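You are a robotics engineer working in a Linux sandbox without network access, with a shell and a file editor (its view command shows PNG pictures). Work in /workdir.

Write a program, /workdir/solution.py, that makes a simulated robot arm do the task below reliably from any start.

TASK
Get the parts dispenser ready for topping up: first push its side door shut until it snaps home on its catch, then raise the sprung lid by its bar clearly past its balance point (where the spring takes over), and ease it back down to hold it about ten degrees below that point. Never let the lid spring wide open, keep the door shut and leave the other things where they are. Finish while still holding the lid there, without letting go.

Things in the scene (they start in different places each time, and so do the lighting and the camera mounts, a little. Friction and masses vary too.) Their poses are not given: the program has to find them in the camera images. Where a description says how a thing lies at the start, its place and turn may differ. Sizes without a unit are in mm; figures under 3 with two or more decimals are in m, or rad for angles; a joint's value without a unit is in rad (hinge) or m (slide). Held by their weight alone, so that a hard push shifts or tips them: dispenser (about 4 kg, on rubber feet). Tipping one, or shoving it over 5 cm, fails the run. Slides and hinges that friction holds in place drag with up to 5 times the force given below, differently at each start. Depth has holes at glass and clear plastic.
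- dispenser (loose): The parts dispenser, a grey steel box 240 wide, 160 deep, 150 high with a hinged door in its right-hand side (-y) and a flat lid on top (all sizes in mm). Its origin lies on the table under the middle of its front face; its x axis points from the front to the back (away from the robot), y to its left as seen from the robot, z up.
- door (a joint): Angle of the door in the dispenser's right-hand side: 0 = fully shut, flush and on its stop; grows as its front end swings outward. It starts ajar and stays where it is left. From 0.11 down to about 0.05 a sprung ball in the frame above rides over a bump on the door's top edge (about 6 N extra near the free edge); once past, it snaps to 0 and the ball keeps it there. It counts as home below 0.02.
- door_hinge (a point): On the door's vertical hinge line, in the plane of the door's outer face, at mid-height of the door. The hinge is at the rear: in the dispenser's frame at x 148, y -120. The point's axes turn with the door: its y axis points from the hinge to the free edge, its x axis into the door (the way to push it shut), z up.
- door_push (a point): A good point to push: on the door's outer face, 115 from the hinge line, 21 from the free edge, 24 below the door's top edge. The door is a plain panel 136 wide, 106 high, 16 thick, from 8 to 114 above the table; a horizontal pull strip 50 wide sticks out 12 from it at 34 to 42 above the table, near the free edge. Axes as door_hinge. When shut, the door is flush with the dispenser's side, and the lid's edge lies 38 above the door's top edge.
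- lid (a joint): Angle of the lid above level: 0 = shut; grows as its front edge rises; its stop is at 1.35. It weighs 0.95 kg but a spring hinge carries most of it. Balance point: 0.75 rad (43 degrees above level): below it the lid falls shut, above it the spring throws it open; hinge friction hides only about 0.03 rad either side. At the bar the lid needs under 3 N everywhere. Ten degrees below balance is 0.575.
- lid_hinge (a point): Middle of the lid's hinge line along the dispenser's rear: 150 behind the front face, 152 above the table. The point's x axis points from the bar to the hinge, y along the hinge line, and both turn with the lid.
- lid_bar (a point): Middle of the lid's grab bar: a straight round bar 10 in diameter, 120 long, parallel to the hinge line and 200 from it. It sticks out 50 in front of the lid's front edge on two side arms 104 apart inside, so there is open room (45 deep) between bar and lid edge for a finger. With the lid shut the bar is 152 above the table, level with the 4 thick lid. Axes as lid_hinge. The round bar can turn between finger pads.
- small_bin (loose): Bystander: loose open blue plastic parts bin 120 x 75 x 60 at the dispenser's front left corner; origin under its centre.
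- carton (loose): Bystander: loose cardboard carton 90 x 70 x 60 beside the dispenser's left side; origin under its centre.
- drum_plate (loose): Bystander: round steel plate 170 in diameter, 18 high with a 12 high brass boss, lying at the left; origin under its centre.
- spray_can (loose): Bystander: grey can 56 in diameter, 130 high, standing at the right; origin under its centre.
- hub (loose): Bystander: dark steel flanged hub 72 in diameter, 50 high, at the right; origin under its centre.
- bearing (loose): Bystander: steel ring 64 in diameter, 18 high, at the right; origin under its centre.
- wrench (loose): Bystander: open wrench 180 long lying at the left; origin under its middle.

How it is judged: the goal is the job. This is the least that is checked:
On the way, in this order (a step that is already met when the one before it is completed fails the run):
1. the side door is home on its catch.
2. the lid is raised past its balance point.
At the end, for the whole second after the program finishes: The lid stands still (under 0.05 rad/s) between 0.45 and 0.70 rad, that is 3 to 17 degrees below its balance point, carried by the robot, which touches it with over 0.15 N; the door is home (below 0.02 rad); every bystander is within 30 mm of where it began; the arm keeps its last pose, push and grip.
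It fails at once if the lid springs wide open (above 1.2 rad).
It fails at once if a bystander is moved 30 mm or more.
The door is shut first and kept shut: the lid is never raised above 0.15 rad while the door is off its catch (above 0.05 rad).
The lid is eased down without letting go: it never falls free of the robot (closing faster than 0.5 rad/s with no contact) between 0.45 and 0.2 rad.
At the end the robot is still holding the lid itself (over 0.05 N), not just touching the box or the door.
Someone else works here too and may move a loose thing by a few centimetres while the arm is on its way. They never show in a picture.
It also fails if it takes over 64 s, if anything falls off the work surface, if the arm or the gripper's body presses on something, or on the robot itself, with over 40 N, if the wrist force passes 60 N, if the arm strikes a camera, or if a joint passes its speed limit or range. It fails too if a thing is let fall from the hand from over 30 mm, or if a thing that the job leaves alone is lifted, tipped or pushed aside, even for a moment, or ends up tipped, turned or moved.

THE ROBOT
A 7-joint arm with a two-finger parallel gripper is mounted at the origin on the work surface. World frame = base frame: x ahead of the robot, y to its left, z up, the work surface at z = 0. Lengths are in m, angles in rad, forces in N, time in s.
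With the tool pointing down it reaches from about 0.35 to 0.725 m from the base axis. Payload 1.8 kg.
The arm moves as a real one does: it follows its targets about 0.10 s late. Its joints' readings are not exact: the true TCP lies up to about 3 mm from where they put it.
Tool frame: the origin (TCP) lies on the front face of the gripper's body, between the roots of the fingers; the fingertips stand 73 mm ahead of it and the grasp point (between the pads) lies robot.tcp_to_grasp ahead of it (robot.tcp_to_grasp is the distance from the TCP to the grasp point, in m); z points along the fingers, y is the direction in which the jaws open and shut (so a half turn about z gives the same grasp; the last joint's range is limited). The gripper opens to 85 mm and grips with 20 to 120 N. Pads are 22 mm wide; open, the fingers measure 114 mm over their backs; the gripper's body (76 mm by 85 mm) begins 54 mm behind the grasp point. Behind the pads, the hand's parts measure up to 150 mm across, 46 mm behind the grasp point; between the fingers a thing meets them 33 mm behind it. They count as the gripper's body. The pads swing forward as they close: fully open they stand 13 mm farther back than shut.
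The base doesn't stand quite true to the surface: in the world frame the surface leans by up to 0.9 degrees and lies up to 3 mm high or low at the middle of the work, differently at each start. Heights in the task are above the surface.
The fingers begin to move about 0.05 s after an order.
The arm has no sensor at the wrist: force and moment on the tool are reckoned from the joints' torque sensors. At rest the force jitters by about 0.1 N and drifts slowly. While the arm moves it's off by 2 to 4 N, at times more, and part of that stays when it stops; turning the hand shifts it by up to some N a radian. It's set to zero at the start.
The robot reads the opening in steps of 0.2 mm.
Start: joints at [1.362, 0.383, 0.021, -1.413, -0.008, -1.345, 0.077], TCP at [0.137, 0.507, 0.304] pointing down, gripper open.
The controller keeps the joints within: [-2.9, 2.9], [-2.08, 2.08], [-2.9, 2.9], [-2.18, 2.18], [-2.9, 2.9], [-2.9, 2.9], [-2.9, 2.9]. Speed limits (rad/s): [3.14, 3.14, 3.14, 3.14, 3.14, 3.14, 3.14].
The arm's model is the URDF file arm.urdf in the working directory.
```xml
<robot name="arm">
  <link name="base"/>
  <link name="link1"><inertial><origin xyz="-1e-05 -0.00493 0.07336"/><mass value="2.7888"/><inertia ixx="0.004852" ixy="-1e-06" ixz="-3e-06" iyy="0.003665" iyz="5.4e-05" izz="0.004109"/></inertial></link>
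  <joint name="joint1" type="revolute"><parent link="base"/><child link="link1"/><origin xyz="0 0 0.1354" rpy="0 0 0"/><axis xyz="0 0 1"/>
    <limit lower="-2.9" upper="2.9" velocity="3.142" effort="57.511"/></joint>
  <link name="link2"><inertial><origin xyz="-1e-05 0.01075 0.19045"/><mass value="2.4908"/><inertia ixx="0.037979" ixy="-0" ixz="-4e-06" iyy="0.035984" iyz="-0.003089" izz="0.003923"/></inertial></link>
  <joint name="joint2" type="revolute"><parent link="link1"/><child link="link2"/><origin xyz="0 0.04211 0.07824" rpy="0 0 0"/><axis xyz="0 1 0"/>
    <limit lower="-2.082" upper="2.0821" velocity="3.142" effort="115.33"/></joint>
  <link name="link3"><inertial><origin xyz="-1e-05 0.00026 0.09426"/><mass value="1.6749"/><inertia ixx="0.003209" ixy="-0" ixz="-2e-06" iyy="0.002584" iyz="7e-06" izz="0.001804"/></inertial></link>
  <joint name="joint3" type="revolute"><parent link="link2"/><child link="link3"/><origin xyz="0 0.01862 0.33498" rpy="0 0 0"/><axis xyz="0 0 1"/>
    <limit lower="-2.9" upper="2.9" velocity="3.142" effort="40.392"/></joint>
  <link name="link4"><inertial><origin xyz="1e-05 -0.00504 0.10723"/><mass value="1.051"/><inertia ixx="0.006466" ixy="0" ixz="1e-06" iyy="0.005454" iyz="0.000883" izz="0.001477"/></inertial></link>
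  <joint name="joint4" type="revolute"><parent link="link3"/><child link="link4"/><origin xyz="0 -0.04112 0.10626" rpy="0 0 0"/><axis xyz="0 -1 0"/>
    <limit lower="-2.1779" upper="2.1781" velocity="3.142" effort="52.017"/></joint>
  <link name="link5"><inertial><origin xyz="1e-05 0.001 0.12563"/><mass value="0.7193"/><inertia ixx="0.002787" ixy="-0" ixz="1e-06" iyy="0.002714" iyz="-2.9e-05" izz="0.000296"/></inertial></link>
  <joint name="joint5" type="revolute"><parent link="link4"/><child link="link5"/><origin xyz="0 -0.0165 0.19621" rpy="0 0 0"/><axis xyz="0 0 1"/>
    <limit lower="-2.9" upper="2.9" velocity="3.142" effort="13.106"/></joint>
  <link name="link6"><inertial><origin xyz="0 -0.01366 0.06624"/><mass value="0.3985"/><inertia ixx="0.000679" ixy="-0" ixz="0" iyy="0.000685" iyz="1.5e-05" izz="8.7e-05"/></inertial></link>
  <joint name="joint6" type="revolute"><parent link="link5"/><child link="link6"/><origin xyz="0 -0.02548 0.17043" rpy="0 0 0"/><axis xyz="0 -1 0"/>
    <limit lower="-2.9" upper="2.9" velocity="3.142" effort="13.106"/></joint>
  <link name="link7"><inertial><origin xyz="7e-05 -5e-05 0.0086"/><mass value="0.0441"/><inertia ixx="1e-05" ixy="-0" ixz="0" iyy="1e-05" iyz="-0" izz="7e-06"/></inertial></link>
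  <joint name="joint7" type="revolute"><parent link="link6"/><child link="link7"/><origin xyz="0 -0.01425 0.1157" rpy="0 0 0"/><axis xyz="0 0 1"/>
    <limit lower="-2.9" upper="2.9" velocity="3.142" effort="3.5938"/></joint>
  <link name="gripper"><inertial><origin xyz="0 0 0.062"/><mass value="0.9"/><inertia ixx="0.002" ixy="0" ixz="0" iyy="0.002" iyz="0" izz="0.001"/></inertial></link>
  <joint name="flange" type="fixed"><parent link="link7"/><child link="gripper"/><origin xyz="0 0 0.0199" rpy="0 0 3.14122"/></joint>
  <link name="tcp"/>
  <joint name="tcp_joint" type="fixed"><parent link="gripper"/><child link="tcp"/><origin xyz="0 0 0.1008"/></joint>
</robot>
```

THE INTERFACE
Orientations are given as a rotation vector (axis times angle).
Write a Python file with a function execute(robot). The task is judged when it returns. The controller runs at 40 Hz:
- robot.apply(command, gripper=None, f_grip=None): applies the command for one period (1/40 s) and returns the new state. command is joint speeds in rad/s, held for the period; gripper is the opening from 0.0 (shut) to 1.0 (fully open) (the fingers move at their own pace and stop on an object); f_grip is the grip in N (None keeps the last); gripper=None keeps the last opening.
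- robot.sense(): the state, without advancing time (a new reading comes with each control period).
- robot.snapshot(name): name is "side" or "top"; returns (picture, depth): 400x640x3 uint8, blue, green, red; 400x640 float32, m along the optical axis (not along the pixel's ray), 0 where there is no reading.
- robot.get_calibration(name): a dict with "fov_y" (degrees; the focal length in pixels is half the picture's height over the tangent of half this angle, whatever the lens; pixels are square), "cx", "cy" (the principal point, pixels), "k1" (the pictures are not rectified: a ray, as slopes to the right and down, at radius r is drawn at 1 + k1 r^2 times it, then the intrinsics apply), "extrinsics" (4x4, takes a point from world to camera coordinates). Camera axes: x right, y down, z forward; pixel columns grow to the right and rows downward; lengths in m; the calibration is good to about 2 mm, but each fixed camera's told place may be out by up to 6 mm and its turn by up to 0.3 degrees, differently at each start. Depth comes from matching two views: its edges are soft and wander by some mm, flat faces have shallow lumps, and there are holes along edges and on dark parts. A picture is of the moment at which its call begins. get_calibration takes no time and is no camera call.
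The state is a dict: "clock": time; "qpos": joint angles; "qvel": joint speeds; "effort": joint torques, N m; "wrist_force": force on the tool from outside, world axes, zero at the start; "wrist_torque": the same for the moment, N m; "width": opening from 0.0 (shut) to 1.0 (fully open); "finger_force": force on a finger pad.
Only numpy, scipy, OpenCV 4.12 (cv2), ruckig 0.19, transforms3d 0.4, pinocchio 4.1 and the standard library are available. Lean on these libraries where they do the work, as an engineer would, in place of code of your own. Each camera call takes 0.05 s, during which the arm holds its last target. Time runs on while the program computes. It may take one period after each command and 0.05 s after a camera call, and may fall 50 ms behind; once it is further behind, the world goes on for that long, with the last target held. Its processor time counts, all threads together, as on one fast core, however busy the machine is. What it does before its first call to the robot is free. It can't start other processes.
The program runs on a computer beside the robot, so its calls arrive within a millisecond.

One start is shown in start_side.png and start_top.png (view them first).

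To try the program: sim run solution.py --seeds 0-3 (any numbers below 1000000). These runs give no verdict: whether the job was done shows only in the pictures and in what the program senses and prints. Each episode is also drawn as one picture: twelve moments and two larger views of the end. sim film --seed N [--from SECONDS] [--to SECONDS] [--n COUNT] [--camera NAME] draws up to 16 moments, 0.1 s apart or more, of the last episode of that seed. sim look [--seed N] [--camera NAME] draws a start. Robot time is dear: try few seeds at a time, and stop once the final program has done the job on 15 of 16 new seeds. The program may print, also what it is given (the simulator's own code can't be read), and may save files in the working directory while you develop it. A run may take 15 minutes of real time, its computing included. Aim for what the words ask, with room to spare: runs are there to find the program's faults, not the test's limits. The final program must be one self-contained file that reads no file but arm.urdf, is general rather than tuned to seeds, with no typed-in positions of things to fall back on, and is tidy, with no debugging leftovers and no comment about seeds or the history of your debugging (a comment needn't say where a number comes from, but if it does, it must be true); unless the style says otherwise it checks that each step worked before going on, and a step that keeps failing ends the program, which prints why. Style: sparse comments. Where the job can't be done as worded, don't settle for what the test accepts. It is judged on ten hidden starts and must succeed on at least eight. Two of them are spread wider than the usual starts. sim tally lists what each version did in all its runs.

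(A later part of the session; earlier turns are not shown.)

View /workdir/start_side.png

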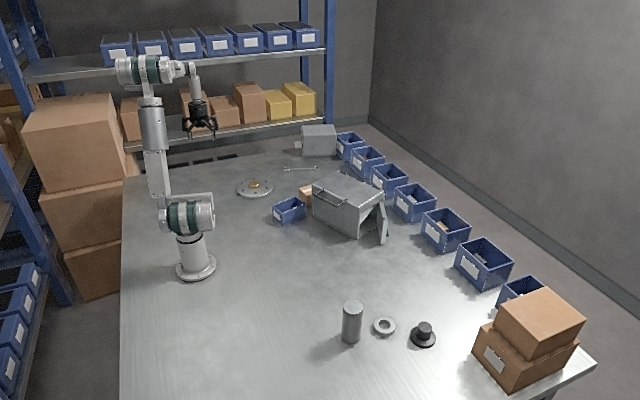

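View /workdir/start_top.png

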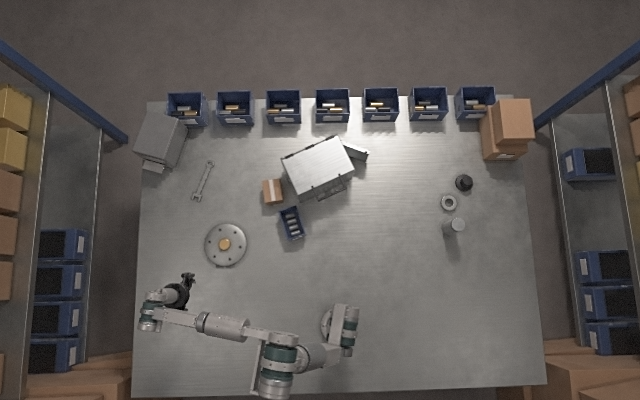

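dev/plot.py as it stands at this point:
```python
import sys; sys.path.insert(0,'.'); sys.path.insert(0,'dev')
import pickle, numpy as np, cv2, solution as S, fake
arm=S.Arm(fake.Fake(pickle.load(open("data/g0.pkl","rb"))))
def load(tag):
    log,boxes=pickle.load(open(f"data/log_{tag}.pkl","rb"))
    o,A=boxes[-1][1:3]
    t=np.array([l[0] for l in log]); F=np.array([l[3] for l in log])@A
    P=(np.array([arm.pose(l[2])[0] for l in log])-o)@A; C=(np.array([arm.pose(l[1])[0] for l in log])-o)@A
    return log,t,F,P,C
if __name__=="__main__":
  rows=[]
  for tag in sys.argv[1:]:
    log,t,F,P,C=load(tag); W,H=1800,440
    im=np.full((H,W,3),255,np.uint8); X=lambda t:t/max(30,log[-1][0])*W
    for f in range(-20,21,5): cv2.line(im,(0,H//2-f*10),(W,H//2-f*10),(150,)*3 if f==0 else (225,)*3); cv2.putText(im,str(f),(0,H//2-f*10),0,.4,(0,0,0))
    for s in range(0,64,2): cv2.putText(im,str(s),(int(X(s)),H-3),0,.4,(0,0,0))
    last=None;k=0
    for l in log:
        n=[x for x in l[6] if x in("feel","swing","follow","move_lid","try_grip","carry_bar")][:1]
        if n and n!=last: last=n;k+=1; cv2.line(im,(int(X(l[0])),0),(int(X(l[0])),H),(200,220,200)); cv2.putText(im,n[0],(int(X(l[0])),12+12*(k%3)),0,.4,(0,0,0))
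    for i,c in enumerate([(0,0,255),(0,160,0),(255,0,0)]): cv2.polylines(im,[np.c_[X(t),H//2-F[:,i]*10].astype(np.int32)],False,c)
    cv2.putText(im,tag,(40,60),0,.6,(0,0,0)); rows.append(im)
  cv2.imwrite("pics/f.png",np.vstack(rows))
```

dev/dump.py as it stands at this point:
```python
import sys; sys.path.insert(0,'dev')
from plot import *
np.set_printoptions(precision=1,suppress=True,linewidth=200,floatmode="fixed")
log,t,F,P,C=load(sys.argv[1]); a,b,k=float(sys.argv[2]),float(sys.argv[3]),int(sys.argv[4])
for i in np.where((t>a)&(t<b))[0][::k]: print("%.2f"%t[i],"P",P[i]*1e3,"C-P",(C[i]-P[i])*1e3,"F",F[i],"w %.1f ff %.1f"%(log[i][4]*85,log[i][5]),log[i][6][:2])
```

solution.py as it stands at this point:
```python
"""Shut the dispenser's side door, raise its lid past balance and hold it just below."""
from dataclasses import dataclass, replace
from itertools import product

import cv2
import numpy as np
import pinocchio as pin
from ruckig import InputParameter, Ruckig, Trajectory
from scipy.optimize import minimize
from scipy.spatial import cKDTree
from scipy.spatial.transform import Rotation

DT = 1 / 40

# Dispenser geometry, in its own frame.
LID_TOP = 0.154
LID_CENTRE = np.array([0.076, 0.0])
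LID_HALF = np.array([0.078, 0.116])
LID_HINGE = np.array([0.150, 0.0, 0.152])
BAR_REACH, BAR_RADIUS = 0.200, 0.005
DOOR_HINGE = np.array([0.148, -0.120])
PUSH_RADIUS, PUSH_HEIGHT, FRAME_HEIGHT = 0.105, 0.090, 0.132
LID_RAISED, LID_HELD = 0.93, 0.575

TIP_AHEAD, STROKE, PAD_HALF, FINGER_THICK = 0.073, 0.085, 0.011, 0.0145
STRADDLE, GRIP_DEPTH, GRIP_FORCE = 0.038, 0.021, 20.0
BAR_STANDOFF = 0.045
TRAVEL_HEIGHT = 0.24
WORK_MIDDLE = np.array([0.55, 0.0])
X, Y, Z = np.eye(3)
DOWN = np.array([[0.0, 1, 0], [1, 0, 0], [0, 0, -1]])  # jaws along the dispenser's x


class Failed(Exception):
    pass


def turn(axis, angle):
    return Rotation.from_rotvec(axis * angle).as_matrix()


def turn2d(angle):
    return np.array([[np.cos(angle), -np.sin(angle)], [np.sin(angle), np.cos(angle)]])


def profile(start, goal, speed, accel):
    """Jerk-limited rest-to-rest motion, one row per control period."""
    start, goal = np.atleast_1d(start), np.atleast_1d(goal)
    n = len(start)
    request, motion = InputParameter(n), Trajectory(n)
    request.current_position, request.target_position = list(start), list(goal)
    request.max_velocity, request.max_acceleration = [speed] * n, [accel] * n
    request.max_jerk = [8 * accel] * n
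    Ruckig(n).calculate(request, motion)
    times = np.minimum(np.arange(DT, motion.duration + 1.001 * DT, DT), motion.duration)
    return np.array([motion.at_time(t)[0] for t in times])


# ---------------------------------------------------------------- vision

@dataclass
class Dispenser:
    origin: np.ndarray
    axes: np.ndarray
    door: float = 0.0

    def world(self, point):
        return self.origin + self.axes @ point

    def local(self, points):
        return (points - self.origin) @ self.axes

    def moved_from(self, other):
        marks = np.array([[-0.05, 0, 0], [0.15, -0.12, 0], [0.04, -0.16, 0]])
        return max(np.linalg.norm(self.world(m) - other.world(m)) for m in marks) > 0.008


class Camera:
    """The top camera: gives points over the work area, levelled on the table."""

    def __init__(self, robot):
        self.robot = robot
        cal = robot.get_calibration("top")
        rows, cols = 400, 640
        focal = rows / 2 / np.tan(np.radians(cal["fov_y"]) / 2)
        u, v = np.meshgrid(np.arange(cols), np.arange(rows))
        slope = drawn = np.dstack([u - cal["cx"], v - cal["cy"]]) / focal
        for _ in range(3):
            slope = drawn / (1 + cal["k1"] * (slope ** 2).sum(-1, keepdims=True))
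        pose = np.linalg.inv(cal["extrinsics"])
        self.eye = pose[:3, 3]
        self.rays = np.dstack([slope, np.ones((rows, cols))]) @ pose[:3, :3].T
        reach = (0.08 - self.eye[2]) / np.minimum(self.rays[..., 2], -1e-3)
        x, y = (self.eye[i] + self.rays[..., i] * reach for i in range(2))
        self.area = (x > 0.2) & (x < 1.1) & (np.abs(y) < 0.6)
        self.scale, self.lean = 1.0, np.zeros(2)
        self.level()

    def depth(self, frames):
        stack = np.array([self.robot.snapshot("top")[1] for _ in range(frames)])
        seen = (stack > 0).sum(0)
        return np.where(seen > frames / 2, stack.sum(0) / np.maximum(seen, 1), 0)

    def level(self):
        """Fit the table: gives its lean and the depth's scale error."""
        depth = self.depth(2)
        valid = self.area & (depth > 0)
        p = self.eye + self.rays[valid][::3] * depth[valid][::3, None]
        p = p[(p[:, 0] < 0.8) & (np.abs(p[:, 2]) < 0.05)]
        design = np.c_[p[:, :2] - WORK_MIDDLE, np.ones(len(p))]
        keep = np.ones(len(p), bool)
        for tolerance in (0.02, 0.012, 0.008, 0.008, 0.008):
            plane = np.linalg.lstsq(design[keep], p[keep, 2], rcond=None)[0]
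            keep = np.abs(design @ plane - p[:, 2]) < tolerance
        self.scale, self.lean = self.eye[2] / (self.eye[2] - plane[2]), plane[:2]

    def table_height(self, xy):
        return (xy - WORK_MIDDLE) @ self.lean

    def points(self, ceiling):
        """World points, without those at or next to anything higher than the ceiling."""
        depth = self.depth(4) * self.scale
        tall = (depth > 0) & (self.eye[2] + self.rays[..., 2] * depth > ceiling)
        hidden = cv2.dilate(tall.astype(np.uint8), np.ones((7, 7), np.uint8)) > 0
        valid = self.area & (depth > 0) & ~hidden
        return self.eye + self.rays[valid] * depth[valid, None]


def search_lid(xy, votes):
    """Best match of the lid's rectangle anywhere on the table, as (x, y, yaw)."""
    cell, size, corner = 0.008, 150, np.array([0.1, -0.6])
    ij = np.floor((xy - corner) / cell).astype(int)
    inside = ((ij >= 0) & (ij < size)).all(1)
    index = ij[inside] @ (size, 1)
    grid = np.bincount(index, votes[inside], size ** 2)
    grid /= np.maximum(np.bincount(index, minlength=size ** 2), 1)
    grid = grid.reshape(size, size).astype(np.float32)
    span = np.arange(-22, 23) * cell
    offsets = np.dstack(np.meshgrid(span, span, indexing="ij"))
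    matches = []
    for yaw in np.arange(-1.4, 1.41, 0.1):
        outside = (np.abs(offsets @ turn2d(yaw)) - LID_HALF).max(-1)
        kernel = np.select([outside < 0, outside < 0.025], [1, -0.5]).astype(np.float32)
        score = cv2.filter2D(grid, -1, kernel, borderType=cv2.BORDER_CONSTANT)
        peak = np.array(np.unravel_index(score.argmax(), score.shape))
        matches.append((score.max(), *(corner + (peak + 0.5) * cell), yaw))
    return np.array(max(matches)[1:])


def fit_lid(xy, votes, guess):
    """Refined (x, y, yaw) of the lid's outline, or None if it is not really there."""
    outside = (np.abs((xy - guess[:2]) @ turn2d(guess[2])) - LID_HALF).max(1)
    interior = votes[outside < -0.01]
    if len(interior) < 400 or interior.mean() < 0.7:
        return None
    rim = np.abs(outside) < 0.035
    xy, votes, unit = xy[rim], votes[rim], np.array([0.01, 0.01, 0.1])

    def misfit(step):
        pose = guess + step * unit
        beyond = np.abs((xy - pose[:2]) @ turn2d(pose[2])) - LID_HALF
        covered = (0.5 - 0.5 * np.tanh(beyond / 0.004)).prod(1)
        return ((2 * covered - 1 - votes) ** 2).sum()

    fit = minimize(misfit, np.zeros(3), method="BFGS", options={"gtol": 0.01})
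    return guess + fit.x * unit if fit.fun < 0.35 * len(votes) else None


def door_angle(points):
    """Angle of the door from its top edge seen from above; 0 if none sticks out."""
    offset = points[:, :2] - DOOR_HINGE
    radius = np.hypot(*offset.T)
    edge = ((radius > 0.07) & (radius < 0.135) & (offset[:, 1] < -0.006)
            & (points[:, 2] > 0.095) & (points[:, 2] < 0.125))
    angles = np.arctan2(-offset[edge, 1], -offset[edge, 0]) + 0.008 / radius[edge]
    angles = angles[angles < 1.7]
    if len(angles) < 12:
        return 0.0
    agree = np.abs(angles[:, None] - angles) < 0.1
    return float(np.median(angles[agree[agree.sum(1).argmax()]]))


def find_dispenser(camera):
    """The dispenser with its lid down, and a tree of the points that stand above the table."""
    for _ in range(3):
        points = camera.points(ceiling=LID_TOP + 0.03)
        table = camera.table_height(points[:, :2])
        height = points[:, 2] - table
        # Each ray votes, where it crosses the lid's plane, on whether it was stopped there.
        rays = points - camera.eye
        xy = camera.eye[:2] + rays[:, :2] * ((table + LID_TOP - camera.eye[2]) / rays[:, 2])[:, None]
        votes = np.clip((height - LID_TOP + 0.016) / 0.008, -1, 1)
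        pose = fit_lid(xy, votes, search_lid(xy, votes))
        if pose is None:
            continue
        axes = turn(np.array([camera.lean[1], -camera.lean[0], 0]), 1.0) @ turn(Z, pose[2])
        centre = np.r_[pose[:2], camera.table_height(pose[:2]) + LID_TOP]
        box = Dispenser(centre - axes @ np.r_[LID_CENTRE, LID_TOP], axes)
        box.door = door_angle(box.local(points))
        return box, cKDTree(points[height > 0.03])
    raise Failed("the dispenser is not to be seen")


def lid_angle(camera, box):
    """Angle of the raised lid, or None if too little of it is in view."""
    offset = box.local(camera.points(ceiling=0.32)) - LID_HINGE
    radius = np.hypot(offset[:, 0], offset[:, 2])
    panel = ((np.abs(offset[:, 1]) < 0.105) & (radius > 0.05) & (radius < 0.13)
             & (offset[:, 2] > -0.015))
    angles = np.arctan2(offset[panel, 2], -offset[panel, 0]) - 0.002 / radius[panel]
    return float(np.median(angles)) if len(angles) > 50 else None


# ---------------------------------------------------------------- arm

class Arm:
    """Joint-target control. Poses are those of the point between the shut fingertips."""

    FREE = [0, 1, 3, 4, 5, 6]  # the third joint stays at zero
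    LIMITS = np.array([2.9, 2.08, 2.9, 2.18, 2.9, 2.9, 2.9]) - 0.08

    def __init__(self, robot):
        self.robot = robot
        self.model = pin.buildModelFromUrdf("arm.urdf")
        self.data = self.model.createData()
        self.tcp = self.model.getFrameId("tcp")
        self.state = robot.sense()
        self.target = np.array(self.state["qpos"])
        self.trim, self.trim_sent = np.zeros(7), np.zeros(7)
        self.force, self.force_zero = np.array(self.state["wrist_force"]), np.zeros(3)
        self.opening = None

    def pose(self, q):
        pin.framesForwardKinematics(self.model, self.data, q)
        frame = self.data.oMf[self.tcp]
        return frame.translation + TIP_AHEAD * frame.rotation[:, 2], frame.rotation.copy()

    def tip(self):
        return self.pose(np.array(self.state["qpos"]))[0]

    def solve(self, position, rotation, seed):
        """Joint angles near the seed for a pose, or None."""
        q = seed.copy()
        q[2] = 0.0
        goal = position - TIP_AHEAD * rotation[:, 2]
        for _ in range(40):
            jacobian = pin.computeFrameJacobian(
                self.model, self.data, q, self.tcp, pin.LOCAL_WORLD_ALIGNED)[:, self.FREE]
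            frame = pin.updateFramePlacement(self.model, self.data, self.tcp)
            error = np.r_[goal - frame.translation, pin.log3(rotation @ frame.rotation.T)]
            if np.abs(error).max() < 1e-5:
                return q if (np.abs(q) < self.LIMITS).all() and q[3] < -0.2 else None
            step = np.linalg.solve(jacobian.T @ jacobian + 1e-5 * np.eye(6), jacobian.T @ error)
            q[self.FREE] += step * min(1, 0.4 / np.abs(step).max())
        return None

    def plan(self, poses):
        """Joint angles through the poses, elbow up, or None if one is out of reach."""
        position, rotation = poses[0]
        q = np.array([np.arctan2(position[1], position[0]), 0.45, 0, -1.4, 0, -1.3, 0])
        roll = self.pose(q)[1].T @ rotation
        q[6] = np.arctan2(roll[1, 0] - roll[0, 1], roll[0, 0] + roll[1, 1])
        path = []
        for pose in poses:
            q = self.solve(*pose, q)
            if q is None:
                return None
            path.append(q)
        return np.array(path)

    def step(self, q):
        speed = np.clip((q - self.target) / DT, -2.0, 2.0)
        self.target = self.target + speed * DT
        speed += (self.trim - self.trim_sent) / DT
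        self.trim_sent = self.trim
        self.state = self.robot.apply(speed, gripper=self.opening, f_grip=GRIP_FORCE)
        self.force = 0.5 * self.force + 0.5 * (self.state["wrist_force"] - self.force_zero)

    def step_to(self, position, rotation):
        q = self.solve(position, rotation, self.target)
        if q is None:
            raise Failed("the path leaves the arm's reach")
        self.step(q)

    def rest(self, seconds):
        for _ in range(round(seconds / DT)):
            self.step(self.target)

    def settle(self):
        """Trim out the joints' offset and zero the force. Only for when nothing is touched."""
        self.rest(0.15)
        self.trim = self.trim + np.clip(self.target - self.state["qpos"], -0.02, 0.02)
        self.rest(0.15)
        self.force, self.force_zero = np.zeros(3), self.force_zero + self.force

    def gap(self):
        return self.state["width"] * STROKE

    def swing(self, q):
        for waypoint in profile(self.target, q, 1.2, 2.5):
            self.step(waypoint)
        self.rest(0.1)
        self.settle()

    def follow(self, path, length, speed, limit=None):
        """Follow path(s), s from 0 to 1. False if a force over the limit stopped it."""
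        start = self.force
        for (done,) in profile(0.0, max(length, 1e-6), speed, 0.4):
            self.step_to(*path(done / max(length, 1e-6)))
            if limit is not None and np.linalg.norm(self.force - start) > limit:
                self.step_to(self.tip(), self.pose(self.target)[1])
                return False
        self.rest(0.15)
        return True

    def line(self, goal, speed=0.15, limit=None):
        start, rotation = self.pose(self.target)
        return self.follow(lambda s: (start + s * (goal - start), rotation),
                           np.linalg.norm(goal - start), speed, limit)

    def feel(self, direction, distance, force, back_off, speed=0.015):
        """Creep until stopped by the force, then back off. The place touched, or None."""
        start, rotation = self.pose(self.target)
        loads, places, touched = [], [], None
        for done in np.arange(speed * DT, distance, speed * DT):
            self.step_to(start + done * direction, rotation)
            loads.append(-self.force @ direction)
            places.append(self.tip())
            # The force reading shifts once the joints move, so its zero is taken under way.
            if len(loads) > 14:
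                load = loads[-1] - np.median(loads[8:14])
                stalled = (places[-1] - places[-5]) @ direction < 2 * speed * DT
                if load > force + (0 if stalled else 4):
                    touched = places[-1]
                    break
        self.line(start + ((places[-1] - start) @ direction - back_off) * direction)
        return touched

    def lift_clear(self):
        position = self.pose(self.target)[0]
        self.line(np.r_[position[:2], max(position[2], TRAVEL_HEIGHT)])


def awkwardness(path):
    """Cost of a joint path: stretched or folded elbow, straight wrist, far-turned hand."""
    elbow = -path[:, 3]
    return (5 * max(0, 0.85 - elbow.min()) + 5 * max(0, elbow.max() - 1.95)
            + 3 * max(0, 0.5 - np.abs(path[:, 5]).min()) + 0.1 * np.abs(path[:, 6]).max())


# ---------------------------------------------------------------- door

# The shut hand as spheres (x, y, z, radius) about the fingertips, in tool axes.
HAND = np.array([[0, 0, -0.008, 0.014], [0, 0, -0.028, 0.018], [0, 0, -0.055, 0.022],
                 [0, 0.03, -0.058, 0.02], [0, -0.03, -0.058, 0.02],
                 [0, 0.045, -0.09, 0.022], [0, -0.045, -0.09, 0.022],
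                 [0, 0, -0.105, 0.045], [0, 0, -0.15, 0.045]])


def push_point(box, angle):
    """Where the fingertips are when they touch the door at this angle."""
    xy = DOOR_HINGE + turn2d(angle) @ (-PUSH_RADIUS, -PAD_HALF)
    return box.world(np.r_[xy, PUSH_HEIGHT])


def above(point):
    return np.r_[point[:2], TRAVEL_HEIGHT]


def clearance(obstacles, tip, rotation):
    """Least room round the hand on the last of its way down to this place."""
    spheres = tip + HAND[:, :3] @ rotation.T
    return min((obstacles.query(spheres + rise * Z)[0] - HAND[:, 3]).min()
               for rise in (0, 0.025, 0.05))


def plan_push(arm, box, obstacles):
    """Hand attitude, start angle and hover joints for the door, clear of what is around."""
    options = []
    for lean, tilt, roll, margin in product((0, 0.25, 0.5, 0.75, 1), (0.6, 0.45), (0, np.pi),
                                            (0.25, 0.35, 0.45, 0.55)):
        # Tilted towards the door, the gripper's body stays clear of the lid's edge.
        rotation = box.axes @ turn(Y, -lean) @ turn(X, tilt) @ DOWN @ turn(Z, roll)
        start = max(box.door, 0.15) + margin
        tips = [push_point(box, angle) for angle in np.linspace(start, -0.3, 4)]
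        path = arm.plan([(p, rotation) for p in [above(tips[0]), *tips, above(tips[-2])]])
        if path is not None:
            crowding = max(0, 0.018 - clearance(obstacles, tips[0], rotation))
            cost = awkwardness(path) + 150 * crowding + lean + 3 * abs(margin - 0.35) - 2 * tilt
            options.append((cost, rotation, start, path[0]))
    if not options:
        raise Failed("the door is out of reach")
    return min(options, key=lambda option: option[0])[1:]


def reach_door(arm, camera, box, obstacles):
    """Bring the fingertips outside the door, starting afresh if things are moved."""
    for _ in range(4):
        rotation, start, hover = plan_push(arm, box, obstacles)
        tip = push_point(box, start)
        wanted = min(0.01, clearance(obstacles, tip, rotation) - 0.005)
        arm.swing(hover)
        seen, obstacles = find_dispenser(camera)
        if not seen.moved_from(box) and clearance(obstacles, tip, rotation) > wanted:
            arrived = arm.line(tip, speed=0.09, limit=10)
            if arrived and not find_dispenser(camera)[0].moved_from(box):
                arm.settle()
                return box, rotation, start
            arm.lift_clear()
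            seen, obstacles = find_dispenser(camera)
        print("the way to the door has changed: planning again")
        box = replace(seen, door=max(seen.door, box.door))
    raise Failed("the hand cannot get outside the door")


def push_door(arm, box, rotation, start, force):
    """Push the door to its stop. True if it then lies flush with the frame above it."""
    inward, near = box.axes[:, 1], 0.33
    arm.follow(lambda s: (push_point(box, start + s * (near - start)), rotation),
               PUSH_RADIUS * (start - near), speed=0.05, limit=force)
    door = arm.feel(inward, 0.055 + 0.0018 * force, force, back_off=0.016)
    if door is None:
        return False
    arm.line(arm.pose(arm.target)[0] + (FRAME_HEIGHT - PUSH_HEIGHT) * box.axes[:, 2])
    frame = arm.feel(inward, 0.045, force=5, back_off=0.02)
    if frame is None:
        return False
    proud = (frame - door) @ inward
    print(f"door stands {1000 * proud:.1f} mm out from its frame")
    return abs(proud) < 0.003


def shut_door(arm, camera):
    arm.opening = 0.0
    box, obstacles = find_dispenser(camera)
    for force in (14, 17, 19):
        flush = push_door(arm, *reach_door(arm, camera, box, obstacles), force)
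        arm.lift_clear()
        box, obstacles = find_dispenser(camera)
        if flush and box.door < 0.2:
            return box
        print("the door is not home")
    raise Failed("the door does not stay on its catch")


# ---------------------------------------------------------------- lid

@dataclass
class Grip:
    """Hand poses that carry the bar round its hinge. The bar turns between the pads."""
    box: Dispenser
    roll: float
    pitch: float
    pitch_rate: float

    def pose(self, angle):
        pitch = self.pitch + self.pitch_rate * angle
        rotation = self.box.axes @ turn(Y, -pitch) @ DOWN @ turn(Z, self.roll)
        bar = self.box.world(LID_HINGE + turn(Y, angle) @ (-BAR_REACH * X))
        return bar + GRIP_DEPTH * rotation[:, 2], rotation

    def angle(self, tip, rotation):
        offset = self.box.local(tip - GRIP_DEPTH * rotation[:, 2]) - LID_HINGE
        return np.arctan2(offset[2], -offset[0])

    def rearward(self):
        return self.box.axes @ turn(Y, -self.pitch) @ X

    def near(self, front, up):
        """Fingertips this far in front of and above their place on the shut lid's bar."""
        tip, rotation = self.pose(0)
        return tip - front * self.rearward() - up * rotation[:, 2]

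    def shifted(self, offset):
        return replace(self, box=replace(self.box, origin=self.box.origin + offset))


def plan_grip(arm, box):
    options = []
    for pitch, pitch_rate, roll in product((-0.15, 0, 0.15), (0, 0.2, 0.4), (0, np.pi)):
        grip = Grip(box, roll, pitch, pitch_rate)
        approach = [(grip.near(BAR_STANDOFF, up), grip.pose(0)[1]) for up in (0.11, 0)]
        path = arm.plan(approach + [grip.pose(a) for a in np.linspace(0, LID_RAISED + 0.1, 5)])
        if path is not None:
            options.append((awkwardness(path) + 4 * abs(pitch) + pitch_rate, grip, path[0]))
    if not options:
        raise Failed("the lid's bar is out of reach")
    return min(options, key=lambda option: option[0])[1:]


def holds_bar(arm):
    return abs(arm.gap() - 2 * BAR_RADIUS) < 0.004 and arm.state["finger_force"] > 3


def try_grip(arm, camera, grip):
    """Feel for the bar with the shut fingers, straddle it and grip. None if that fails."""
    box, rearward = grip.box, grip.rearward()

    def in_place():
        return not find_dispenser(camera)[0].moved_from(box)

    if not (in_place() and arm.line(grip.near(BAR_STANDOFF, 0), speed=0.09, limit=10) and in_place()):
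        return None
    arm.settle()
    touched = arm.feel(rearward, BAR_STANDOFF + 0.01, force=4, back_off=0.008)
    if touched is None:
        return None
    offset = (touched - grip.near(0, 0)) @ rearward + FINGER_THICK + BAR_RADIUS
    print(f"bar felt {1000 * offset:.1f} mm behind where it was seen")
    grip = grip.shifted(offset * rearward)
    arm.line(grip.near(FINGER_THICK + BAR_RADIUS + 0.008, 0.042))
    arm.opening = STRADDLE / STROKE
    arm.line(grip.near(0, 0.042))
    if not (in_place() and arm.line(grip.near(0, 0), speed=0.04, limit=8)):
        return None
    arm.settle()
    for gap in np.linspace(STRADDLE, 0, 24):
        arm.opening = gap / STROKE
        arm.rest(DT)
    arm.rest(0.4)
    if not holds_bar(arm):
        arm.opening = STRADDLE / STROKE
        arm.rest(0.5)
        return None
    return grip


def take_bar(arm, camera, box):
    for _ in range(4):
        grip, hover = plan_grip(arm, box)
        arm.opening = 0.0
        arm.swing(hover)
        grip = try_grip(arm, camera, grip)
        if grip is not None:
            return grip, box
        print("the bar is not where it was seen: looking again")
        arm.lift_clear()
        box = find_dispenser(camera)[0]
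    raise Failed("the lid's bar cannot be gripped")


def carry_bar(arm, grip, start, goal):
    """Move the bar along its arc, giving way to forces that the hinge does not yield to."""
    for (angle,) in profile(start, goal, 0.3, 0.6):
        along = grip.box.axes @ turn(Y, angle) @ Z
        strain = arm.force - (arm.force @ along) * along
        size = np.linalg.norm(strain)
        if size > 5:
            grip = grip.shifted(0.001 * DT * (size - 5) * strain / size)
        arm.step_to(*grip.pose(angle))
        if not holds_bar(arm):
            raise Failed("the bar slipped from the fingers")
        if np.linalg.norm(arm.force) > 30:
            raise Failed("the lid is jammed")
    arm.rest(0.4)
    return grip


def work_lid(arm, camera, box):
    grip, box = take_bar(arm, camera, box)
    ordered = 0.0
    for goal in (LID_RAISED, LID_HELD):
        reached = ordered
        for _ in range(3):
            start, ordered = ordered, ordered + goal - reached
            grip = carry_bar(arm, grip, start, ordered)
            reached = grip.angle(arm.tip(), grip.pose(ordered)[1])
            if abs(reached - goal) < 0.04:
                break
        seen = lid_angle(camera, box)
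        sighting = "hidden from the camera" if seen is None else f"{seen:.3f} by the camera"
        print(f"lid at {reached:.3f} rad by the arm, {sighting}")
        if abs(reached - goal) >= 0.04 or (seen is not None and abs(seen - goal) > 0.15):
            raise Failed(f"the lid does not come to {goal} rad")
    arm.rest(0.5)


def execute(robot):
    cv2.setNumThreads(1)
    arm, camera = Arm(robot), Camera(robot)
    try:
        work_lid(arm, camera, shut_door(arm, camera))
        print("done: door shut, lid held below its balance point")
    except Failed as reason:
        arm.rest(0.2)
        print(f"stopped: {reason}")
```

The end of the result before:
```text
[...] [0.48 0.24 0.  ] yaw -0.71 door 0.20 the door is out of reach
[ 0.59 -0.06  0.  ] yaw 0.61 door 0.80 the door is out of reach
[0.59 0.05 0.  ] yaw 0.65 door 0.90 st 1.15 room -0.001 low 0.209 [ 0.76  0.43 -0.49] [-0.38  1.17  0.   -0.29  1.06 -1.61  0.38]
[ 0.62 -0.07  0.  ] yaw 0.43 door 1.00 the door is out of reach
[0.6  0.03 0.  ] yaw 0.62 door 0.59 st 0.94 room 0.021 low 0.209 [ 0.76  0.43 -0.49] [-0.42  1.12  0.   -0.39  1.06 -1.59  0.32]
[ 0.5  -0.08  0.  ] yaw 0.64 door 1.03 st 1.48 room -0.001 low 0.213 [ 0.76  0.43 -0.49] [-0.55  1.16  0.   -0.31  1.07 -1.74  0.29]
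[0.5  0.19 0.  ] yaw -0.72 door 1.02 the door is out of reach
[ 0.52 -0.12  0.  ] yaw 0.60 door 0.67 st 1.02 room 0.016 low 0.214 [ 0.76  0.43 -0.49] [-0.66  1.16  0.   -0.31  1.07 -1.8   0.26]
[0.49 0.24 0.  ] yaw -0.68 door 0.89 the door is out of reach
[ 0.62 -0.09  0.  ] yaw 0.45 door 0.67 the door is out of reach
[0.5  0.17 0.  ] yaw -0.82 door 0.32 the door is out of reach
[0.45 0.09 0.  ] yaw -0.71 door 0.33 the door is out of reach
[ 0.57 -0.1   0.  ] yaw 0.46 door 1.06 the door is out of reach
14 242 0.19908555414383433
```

```bash
cd /workdir; python3 - <<'E'
s=open("solution.py").read()
def sub(a,b):
    global s
    assert s.count(a)==1,a
    s=s.replace(a,b)
sub("""    for lean, tilt, roll, margin in product((0, 0.25, 0.5, 0.75, 1), (0.6, 0.45), (0, np.pi),
                                            (0.25, 0.35, 0.45, 0.55)):""","""    leans, margins = np.arange(-0.5, 1.01, 0.25), (0.25, 0.35, 0.45, 0.55)
    for lean, tilt, roll, margin in product(leans, (0.6, 0.45), (0, np.pi), margins):""")
sub("cost = awkwardness(path) + 150 * crowding + lean + 3 * abs(margin - 0.35) - 2 * tilt","cost = (awkwardness(path) + 150 * crowding\n                    + abs(lean) + 3 * abs(margin - 0.35) - 2 * tilt)")
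open("solution.py","w").write(s)
E
OMP_NUM_THREADS=1 python3 dev/wide.py | grep -E "reach|^[0-9]"
cat > dev/faults.py <<'E'
import sys, numpy as np
sys.path.insert(0,"/workdir"); sys.path.insert(0,"/workdir/dev")
import solution as S, logrun
def execute(robot):
    fd=S.find_dispenser; n=[0]; stage=[0]
    def find(c):
        b,o=fd(c); n[0]+=1
        if n[0]==1: b.origin=b.origin+np.array([0.02,-0.025,0])
        return b,o
    S.find_dispenser=find
    pd=S.push_door; k=[0]
    def push(arm,box,R,st,force):
        k[0]+=1
        return pd(arm,box,R,st,3.5 if k[0]==1 else force)
    S.push_door=push
    tb=S.take_bar
    def take(arm,cam,box):
        return tb(arm,cam,S.replace(box,origin=box.origin+np.array([-0.02,0.02,0])))
    S.take_bar=take
    logrun.execute(robot)
E
sim run dev/faults.py --seeds 9-9
```

```text
[0.57 0.01 0.  ] yaw 0.65 door 1.08 the door is out of reach
[ 0.55 -0.1   0.  ] yaw 0.62 door 0.71 the door is out of reach
[ 0.59 -0.06  0.  ] yaw 0.61 door 0.80 the door is out of reach
[ 0.62 -0.07  0.  ] yaw 0.43 door 1.00 the door is out of reach
[ 0.62 -0.09  0.  ] yaw 0.45 door 0.67 the door is out of reach
[ 0.57 -0.1   0.  ] yaw 0.46 door 1.06 the door is out of reach
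6 250 0.19908555414383433
seed 9: ran (46.79 s, 0.52 s of it while the program computed)
  peaks (forces smoothed over 0.04 s; joint_speed as a share of its limit): {'wrist_N': 18.37, 'joint_speed': 0.39}
  printed:
      t0.3 box [566.3  42.6  -0.4] yaw 0.370 door 0.65
      t3.2 box [546.7  67.7  -0.4] yaw 0.366 door 0.65
    the way to the door has changed: planning again
      t4.8 box [546.5  67.7  -0.4] yaw 0.367 door 0.65
      t7.2 box [546.4  68.5  -0.4] yaw 0.368 door 0.66
    door stands 8.5 mm out from its frame
      t18.5 box [546.8  67.8  -0.4] yaw 0.372 door 0.00
    the door is not home
      t20.0 box [546.8  67.1  -0.4] yaw 0.372 door 0.00
      t22.4 box [547.   67.   -0.4] yaw 0.370 door 0.71
      t32.0 box [535.6  99.3  -0.5] yaw 0.323 door 0.00
    the door is not home
      t33.1 box [535.7  99.8  -0.5] yaw 0.325 door 0.00
      t35.5 box [534.9 100.   -0.5] yaw 0.323 door 0.72
      t45.3 box [525.1 131.1  -0.6] yaw 0.286 door 0.00
    the door is not home
    stopped: the door does not stay on its catch
    log 566_43
seed 9 drawn, picture: /workdir/pics/film_19_9.png
1 run
```

```bash
cd /workdir; python3 dev/plot.py 566_43; python3 dev/dump.py 566_43 8.5 17 6;  python3 dev/dump.py 566_43 23.5 31 6
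```

View /workdir/pics/f.png

```text
8.52 P [  87.1 -250.7   90.1] C-P [ 1.0 -1.1  0.1] F [-1.0 -0.9 -4.1] w -0.0 ff 1.2 ['step_to', 'follow']
8.67 P [  86.6 -250.3   90.8] C-P [ 1.3  0.6 -0.6] F [-3.4  0.9 -2.4] w -0.0 ff 0.0 ['step_to', 'feel']
8.82 P [  86.7 -250.0   90.3] C-P [ 1.1  2.6 -0.1] F [-3.4  0.5 -2.1] w -0.0 ff 0.0 ['step_to', 'feel']
8.97 P [  87.5 -248.8   89.8] C-P [0.0 3.7 0.4] F [-2.5 -0.7 -2.1] w -0.0 ff 0.6 ['step_to', 'feel']
9.12 P [  86.8 -248.3   89.9] C-P [0.6 5.4 0.3] F [-1.3 -1.4 -1.8] w -0.0 ff 1.1 ['step_to', 'feel']
9.27 P [  85.5 -245.8   89.5] C-P [1.7 5.2 0.7] F [-2.8 -3.1 -0.2] w -0.0 ff 1.2 ['step_to', 'feel']
9.42 P [  84.9 -242.5   88.7] C-P [2.1 4.1 1.5] F [-3.0 -3.0 -1.6] w -0.0 ff 1.2 ['step_to', 'feel']
9.57 P [  85.1 -239.1   88.5] C-P [1.7 2.9 1.7] F [-3.2 -4.0 -1.7] w 0.0 ff 1.2 ['step_to', 'feel']
9.72 P [  85.5 -236.0   88.8] C-P [1.2 2.1 1.4] F [-4.1 -3.8 -2.0] w 0.0 ff 1.2 ['step_to', 'feel']
9.87 P [  85.6 -233.5   89.2] C-P [0.9 1.8 1.0] F [-3.8 -4.0 -1.6] w 0.0 ff 1.2 ['step_to', 'feel']
10.02 P [  85.5 -231.1   89.4] C-P [0.8 1.6 0.8] F [-3.7 -3.7 -2.4] w 0.0 ff 1.2 ['step_to', 'feel']
10.17 P [  85.4 -228.8   89.4] C-P [0.7 1.6 0.8] F [-4.2 -3.8 -1.7] w 0.0 ff 1.3 ['step_to', 'feel']
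10.32 P [  85.2 -226.5   89.5] C-P [0.7 1.6 0.7] F [-4.1 -3.7 -1.9] w 0.0 ff 1.3 ['step_to', 'feel']
10.47 P [  85.0 -224.3   89.5] C-P [0.7 1.6 0.7] F [-4.1 -3.6 -2.2] w 0.0 ff 1.3 ['step_to', 'feel']
10.62 P [  84.8 -222.0   89.4] C-P [0.7 1.5 0.8] F [-4.1 -3.6 -2.2] w 0.0 ff 1.3 ['step_to', 'feel']
10.77 P [  84.6 -219.8   89.4] C-P [0.8 1.5 0.8] F [-4.2 -3.8 -1.6] w 0.0 ff 1.3 ['step_to', 'feel']
10.92 P [  84.4 -217.5   89.4] C-P [0.8 1.5 0.8] F [-4.3 -3.5 -1.6] w 0.0 ff 1.3 ['step_to', 'feel']
11.07 P [  84.1 -215.3   89.3] C-P [0.9 1.5 0.9] F [-4.3 -3.8 -2.0] w 0.0 ff 1.3 ['step_to', 'feel']
11.22 P [  83.8 -213.1   89.2] C-P [1.0 1.6 1.0] F [-5.0 -3.8 -1.3] w 0.0 ff 1.4 ['step_to', 'feel']
11.37 P [  83.6 -210.9   89.1] C-P [1.1 1.6 1.1] F [-4.7 -3.8 -1.2] w 0.0 ff 1.4 ['step_to', 'feel']
11.52 P [  83.3 -208.6   89.1] C-P [1.1 1.6 1.1] F [-5.0 -4.1 -1.4] w 0.0 ff 1.4 ['step_to', 'feel']
11.67 P [  83.1 -206.4   89.0] C-P [1.2 1.6 1.2] F [-5.1 -4.1 -1.2] w 0.0 ff 1.4 ['step_to', 'feel']
11.82 P [  82.9 -204.2   89.0] C-P [1.3 1.7 1.2] F [-5.5 -4.0 -1.7] w 0.0 ff 1.4 ['step_to', 'feel']
11.97 P [  82.6 -201.9   88.9] C-P [1.3 1.7 1.3] F [-5.6 -4.9 -2.0] w 0.0 ff 1.4 ['step_to', 'feel']
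12.12 P [  82.4 -199.7   88.9] C-P [1.4 1.7 1.3] F [-5.6 -4.4 -1.8] w 0.0 ff 1.4 ['step_to', 'feel']
12.27 P [  82.2 -198.7   88.8] C-P [1.4 2.6 1.4] F [-5.1 -6.2 -1.3] w 0.0 ff 2.4 ['step_to', 'follow']
12.42 P [  82.1 -198.7   88.9] C-P [ 1.7 -0.3  1.3] F [-4.8 -6.5 -1.4] w 0.0 ff 2.5 ['step_to', 'follow']
12.57 P [  83.1 -198.8   90.6] C-P [ 1.4 -9.0 -0.4] F [-4.4 -1.7 -3.4] w 0.0 ff 0.5 ['step_to', 'follow']
12.72 P [  89.9 -199.6   94.1] C-P [ -4.8 -14.6  -3.9] F [-3.1  0.4 -1.6] w 0.0 ff 0.0 ['step_to', 'follow']
12.87 P [  88.6 -205.9   92.1] C-P [-3.5 -8.8 -1.9] F [-3.2  0.2 -1.8] w 0.0 ff 0.0 ['rest', 'follow']
13.02 P [  85.3 -214.7   90.9] C-P [-0.2  0.0 -0.6] F [-2.8 -0.0 -1.6] w 0.0 ff 0.0 ['step_to', 'follow']
13.17 P [  82.0 -219.6   89.2] C-P [3.1 5.0 5.0] F [-3.4 -0.4 -2.3] w 0.0 ff 0.0 ['step_to', 'follow']
13.32 P [  84.3 -214.1   95.2] C-P [ 0.8 -0.6 11.5] F [-3.8 -0.1 -3.4] w 0.0 ff 0.0 ['step_to', 'follow']
13.47 P [  85.7 -212.8  112.0] C-P [-0.6 -1.8 10.1] F [-3.5  0.3 -3.5] w 0.0 ff 0.0 ['step_to', 'follow']
13.62 P [  85.8 -213.7  126.6] C-P [-0.7 -0.9  4.3] F [-3.7  0.8 -3.5] w 0.0 ff 0.0 ['step_to', 'follow']
13.77 P [  84.8 -215.6  131.7] C-P [0.3 0.9 0.5] F [-3.1 -0.1 -3.6] w 0.0 ff 0.0 ['step_to', 'follow']
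13.92 P [  84.7 -215.1  131.8] C-P [0.4 0.5 0.4] F [-3.1 -0.3 -3.6] w 0.0 ff 0.0 ['rest', 'follow']
14.07 P [  84.9 -214.3  132.4] C-P [-0.0  1.9 -0.2] F [-3.5 -0.6 -3.7] w 0.0 ff 0.0 ['step_to', 'feel']
14.22 P [  85.6 -212.1  133.3] C-P [-0.9  1.9 -1.2] F [-2.9 -0.4 -3.4] w 0.0 ff 0.0 ['step_to', 'feel']
14.37 P [  85.0 -209.3  132.6] C-P [-0.5  1.4 -0.4] F [-2.6 -0.8 -3.4] w 0.0 ff 0.0 ['step_to', 'feel']
14.52 P [  84.5 -207.0  132.2] C-P [-0.1  1.3 -0.0] F [-2.7 -1.4 -3.2] w 0.0 ff 0.0 ['step_to', 'feel']
14.67 P [  84.2 -204.8  132.1] C-P [-0.0  1.4  0.1] F [-2.4 -1.7 -2.8] w 0.0 ff 0.0 ['step_to', 'feel']
14.82 P [  84.0 -202.5  132.0] C-P [0.0 1.3 0.2] F [-2.9 -1.0 -2.4] w 0.0 ff 0.0 ['step_to', 'feel']
14.97 P [  83.8 -200.2  132.1] C-P [0.0 1.3 0.1] F [-2.8 -1.0 -2.1] w 0.0 ff 0.0 ['step_to', 'feel']
15.12 P [  83.6 -198.0  132.0] C-P [0.1 1.3 0.2] F [-3.0 -0.5 -2.0] w 0.0 ff 0.0 ['step_to', 'feel']
15.27 P [  83.4 -195.7  132.0] C-P [0.0 1.3 0.2] F [-2.5 -0.7 -1.9] w 0.0 ff 0.0 ['step_to', 'feel']
15.42 P [  83.3 -193.5  132.0] C-P [0.0 1.3 0.2] F [-2.9 -0.4 -2.1] w 0.0 ff 0.0 ['step_to', 'feel']
15.57 P [  83.1 -191.3  132.0] C-P [0.1 1.3 0.2] F [-2.6 -1.0 -2.2] w 0.0 ff 0.0 ['step_to', 'feel']
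15.72 P [  82.8 -190.5  132.0] C-P [0.1 2.7 0.2] F [-1.9 -1.6 -2.0] w 0.0 ff 0.4 ['step_to', 'feel']
15.87 P [  82.1 -190.5  131.9] C-P [0.7 5.0 0.3] F [-0.6 -1.4 -1.7] w -0.0 ff 0.7 ['step_to', 'feel']
16.02 P [  81.5 -190.4  131.8] C-P [1.1 7.2 0.4] F [-0.5 -4.9 -0.7] w -0.0 ff 2.4 ['step_to', 'feel']
16.17 P [  81.5 -190.3  131.8] C-P [1.1 7.3 0.4] F [ 0.2 -6.7 -1.3] w -0.0 ff 3.3 ['step_to', 'follow']
16.32 P [  81.4 -190.4  131.9] C-P [1.7 0.7 0.3] F [ 0.7 -5.0 -3.2] w -0.0 ff 2.5 ['step_to', 'follow']
16.47 P [  81.9 -191.6  133.2] C-P [  2.2 -10.1  -1.0] F [-3.4  0.6 -2.3] w -0.0 ff 0.0 ['step_to', 'follow']
16.62 P [  86.2 -197.6  133.7] C-P [ -1.6 -11.7  -1.5] F [-3.9  0.3 -2.8] w -0.0 ff 0.0 ['step_to', 'follow']
16.77 P [  85.8 -205.6  132.8] C-P [-1.1 -4.5 -0.6] F [-3.4  0.5 -2.4] w -0.0 ff 0.0 ['rest', 'follow']
16.92 P [  82.7 -213.2  131.2] C-P [2.0 3.0 1.0] F [-2.9  0.1 -1.9] w -0.0 ff 0.0 ['step_to', 'follow']
23.51 P [  68.8 -226.3   89.6] C-P [0.2 0.4 0.4] F [-2.9  0.7 -2.1] w 0.0 ff 0.0 ['step_to', 'feel']
23.66 P [  68.7 -225.0   89.7] C-P [0.1 1.3 0.3] F [-3.1  0.2 -1.9] w -0.0 ff 0.0 ['step_to', 'feel']
23.81 P [  68.6 -222.5   89.8] C-P [-0.1  1.1  0.2] F [-3.4  0.1 -2.2] w -0.0 ff 0.0 ['step_to', 'feel']
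23.96 P [  68.5 -220.2   89.9] C-P [-0.1  1.0  0.1] F [-3.7 -0.1 -1.7] w -0.0 ff 0.0 ['step_to', 'feel']
24.11 P [  68.3 -218.0   89.9] C-P [-0.1  1.1  0.1] F [-3.5 -0.7 -2.2] w -0.0 ff 0.0 ['step_to', 'feel']
24.26 P [  67.9 -216.1   89.8] C-P [0.1 1.4 0.2] F [-3.4 -0.8 -1.9] w 0.0 ff 0.0 ['step_to', 'feel']
24.41 P [  67.8 -213.8   89.8] C-P [0.1 1.4 0.2] F [-3.0 -0.7 -1.9] w -0.0 ff 0.0 ['step_to', 'feel']
24.56 P [  67.6 -211.6   89.9] C-P [0.1 1.4 0.1] F [-2.9 -0.8 -1.7] w -0.0 ff 0.0 ['step_to', 'feel']
24.71 P [  67.4 -209.3   89.8] C-P [0.1 1.4 0.2] F [-3.0 -0.7 -1.2] w -0.0 ff 0.0 ['step_to', 'feel']
24.86 P [  67.2 -207.1   89.8] C-P [0.1 1.4 0.2] F [-3.3 -0.9 -1.1] w -0.0 ff 0.0 ['step_to', 'feel']
25.01 P [  67.0 -204.9   89.8] C-P [0.1 1.4 0.2] F [-3.7 -0.4 -1.6] w -0.0 ff 0.0 ['step_to', 'feel']
25.16 P [  66.8 -202.6   89.8] C-P [0.1 1.4 0.2] F [-3.5  0.2 -1.7] w -0.0 ff 0.0 ['step_to', 'feel']
25.31 P [  66.6 -202.1   89.8] C-P [0.1 3.1 0.2] F [-2.7 -1.8 -1.3] w -0.0 ff 0.9 ['step_to', 'feel']
25.46 P [  66.3 -202.1   89.9] C-P [0.2 5.3 0.1] F [-0.5 -2.7 -2.2] w -0.0 ff 1.5 ['step_to', 'feel']
25.61 P [  66.1 -201.7   89.8] C-P [0.2 7.2 0.2] F [ 1.4 -5.1 -2.0] w -0.0 ff 2.9 ['step_to', 'feel']
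25.76 P [  66.1 -201.5   89.9] C-P [0.0 9.2 0.1] F [ 2.4 -7.0 -1.8] w -0.0 ff 3.8 ['step_to', 'feel']
25.91 P [  66.0 -201.2   89.9] C-P [-0.0 11.2  0.1] F [ 3.0 -8.8 -2.2] w -0.0 ff 4.8 ['step_to', 'feel']
26.06 P [  65.7 -199.9   89.9] C-P [ 0.0 12.1  0.1] F [ 3.0 -8.8 -2.4] w -0.0 ff 4.7 ['step_to', 'feel']
26.21 P [  63.4 -191.8   89.1] C-P [2.1 6.2 0.9] F [-6.4 -4.5  3.3] w -0.0 ff 5.1 ['step_to', 'feel']
26.36 P [  63.1 -191.9   89.3] C-P [2.2 8.6 0.7] F [-1.5 -6.4  0.9] w -0.0 ff 3.5 ['step_to', 'feel']
26.51 P [  63.1 -191.8   89.4] C-P [ 2.0 10.8  0.6] F [-0.3 -8.2  0.5] w -0.0 ff 4.4 ['step_to', 'feel']
26.66 P [  63.0 -191.8   89.4] C-P [ 1.9 13.0  0.6] F [  0.6 -10.2   0.6] w -0.0 ff 5.5 ['step_to', 'feel']
26.81 P [  63.0 -191.7   89.4] C-P [ 1.8 15.2  0.6] F [  1.3 -12.3   0.6] w -0.0 ff 6.5 ['step_to', 'feel']
26.96 P [  61.8 -190.0   89.4] C-P [ 2.7 15.6  0.6] F [ -0.7 -11.6   1.6] w -0.0 ff 6.2 ['step_to', 'feel']
27.11 P [  61.3 -189.0   89.4] C-P [ 3.1 16.9  0.6] F [ -0.6 -13.0   3.0] w -0.0 ff 6.8 ['step_to', 'feel']
27.26 P [  60.6 -187.5   89.4] C-P [ 3.6 17.6  0.6] F [ -2.3 -13.0   3.6] w -0.0 ff 6.8 ['step_to', 'feel']
27.41 P [  60.0 -186.0   89.3] C-P [ 4.0 18.4  0.7] F [ -1.9 -13.6   3.9] w -0.0 ff 7.0 ['step_to', 'feel']
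27.56 P [  59.5 -184.4   89.4] C-P [ 4.3 19.0  0.6] F [ -2.2 -13.7   4.3] w -0.0 ff 7.1 ['step_to', 'feel']
27.71 P [  59.0 -182.6   89.4] C-P [ 4.6 19.5  0.6] F [ -2.2 -14.3   4.6] w -0.0 ff 7.2 ['step_to', 'feel']
27.86 P [  58.6 -180.8   89.3] C-P [ 4.8 19.9  0.7] F [ -2.4 -14.8   4.5] w -0.0 ff 7.3 ['step_to', 'feel']
28.01 P [  58.2 -178.9   89.3] C-P [ 5.0 20.2  0.7] F [ -3.2 -15.0   4.8] w -0.0 ff 7.3 ['step_to', 'feel']
28.16 P [  57.9 -176.9   89.3] C-P [ 5.2 20.5  0.7] F [ -3.4 -15.0   5.2] w -0.0 ff 7.4 ['step_to', 'feel']
28.31 P [  57.6 -174.9   89.3] C-P [ 5.2 20.7  0.7] F [ -3.7 -15.0   5.6] w -0.0 ff 7.4 ['step_to', 'feel']
28.46 P [  57.3 -172.8   89.3] C-P [ 5.3 20.9  0.7] F [ -3.8 -15.1   6.2] w -0.0 ff 7.4 ['step_to', 'feel']
28.61 P [  57.1 -170.7   89.3] C-P [ 5.4 21.0  0.7] F [ -3.5 -15.0   5.5] w -0.0 ff 7.5 ['step_to', 'feel']
28.76 P [  56.9 -168.5   89.4] C-P [ 5.4 21.1  0.6] F [ -4.0 -15.1   5.5] w -0.0 ff 7.5 ['step_to', 'feel']
28.91 P [  56.7 -166.3   89.3] C-P [ 5.4 21.1  0.7] F [ -3.9 -15.3   5.3] w -0.0 ff 7.5 ['step_to', 'feel']
29.06 P [  56.5 -164.2   89.3] C-P [ 5.4 21.2  0.7] F [ -3.7 -15.2   4.8] w -0.0 ff 7.5 ['step_to', 'feel']
29.21 P [  56.3 -162.0   89.3] C-P [ 5.4 20.9  0.7] F [ -3.6 -15.3   5.1] w -0.0 ff 7.5 ['step_to', 'follow']
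29.36 P [  56.3 -160.5   89.4] C-P [ 5.7 16.7  0.6] F [ -4.1 -13.6   4.7] w -0.0 ff 6.7 ['step_to', 'follow']
29.51 P [  56.3 -160.7   89.6] C-P [6.5 5.8 0.4] F [-4.4 -8.6 -0.4] w -0.0 ff 4.3 ['step_to', 'follow']
29.66 P [  59.8 -161.0   90.8] C-P [ 4.3 -8.0 -0.8] F [-4.4 -0.3 -1.8] w -0.0 ff 0.2 ['step_to', 'follow']
29.81 P [  66.6 -162.8   91.6] C-P [ -1.8 -14.0  -1.6] F [-4.4  1.5 -1.9] w -0.0 ff 0.0 ['step_to', 'follow']
29.96 P [  65.8 -172.4   90.5] C-P [-0.9 -5.3 -0.5] F [-4.0  1.0 -1.8] w -0.0 ff 0.0 ['rest', 'follow']
30.11 P [  63.2 -180.0   89.4] C-P [1.6 2.3 0.6] F [-2.8  1.1 -1.6] w -0.0 ff 0.0 ['step_to', 'follow']
30.26 P [  65.1 -176.7   90.6] C-P [-0.3 -1.0  2.2] F [-2.9  1.4 -1.3] w -0.0 ff 0.0 ['step_to', 'follow']
30.41 P [  64.8 -174.0   93.1] C-P [-0.1 -3.7 10.9] F [-3.4  0.6 -2.9] w 0.0 ff 0.0 ['step_to', 'follow']
30.56 P [  64.5 -176.2  109.4] C-P [-0.0 -1.6 14.3] F [-3.1  0.2 -3.3] w -0.0 ff 0.0 ['step_to', 'follow']
30.71 P [  63.6 -179.9  132.5] C-P [ 0.7  2.0 13.8] F [-3.5  0.0 -1.5] w -0.0 ff 0.0 ['step_to', 'follow']
30.86 P [  63.8 -179.4  155.9] C-P [ 0.2  1.4 12.9] F [-2.5  0.6 -1.9] w 0.0 ff 0.0 ['step_to', 'follow']
```

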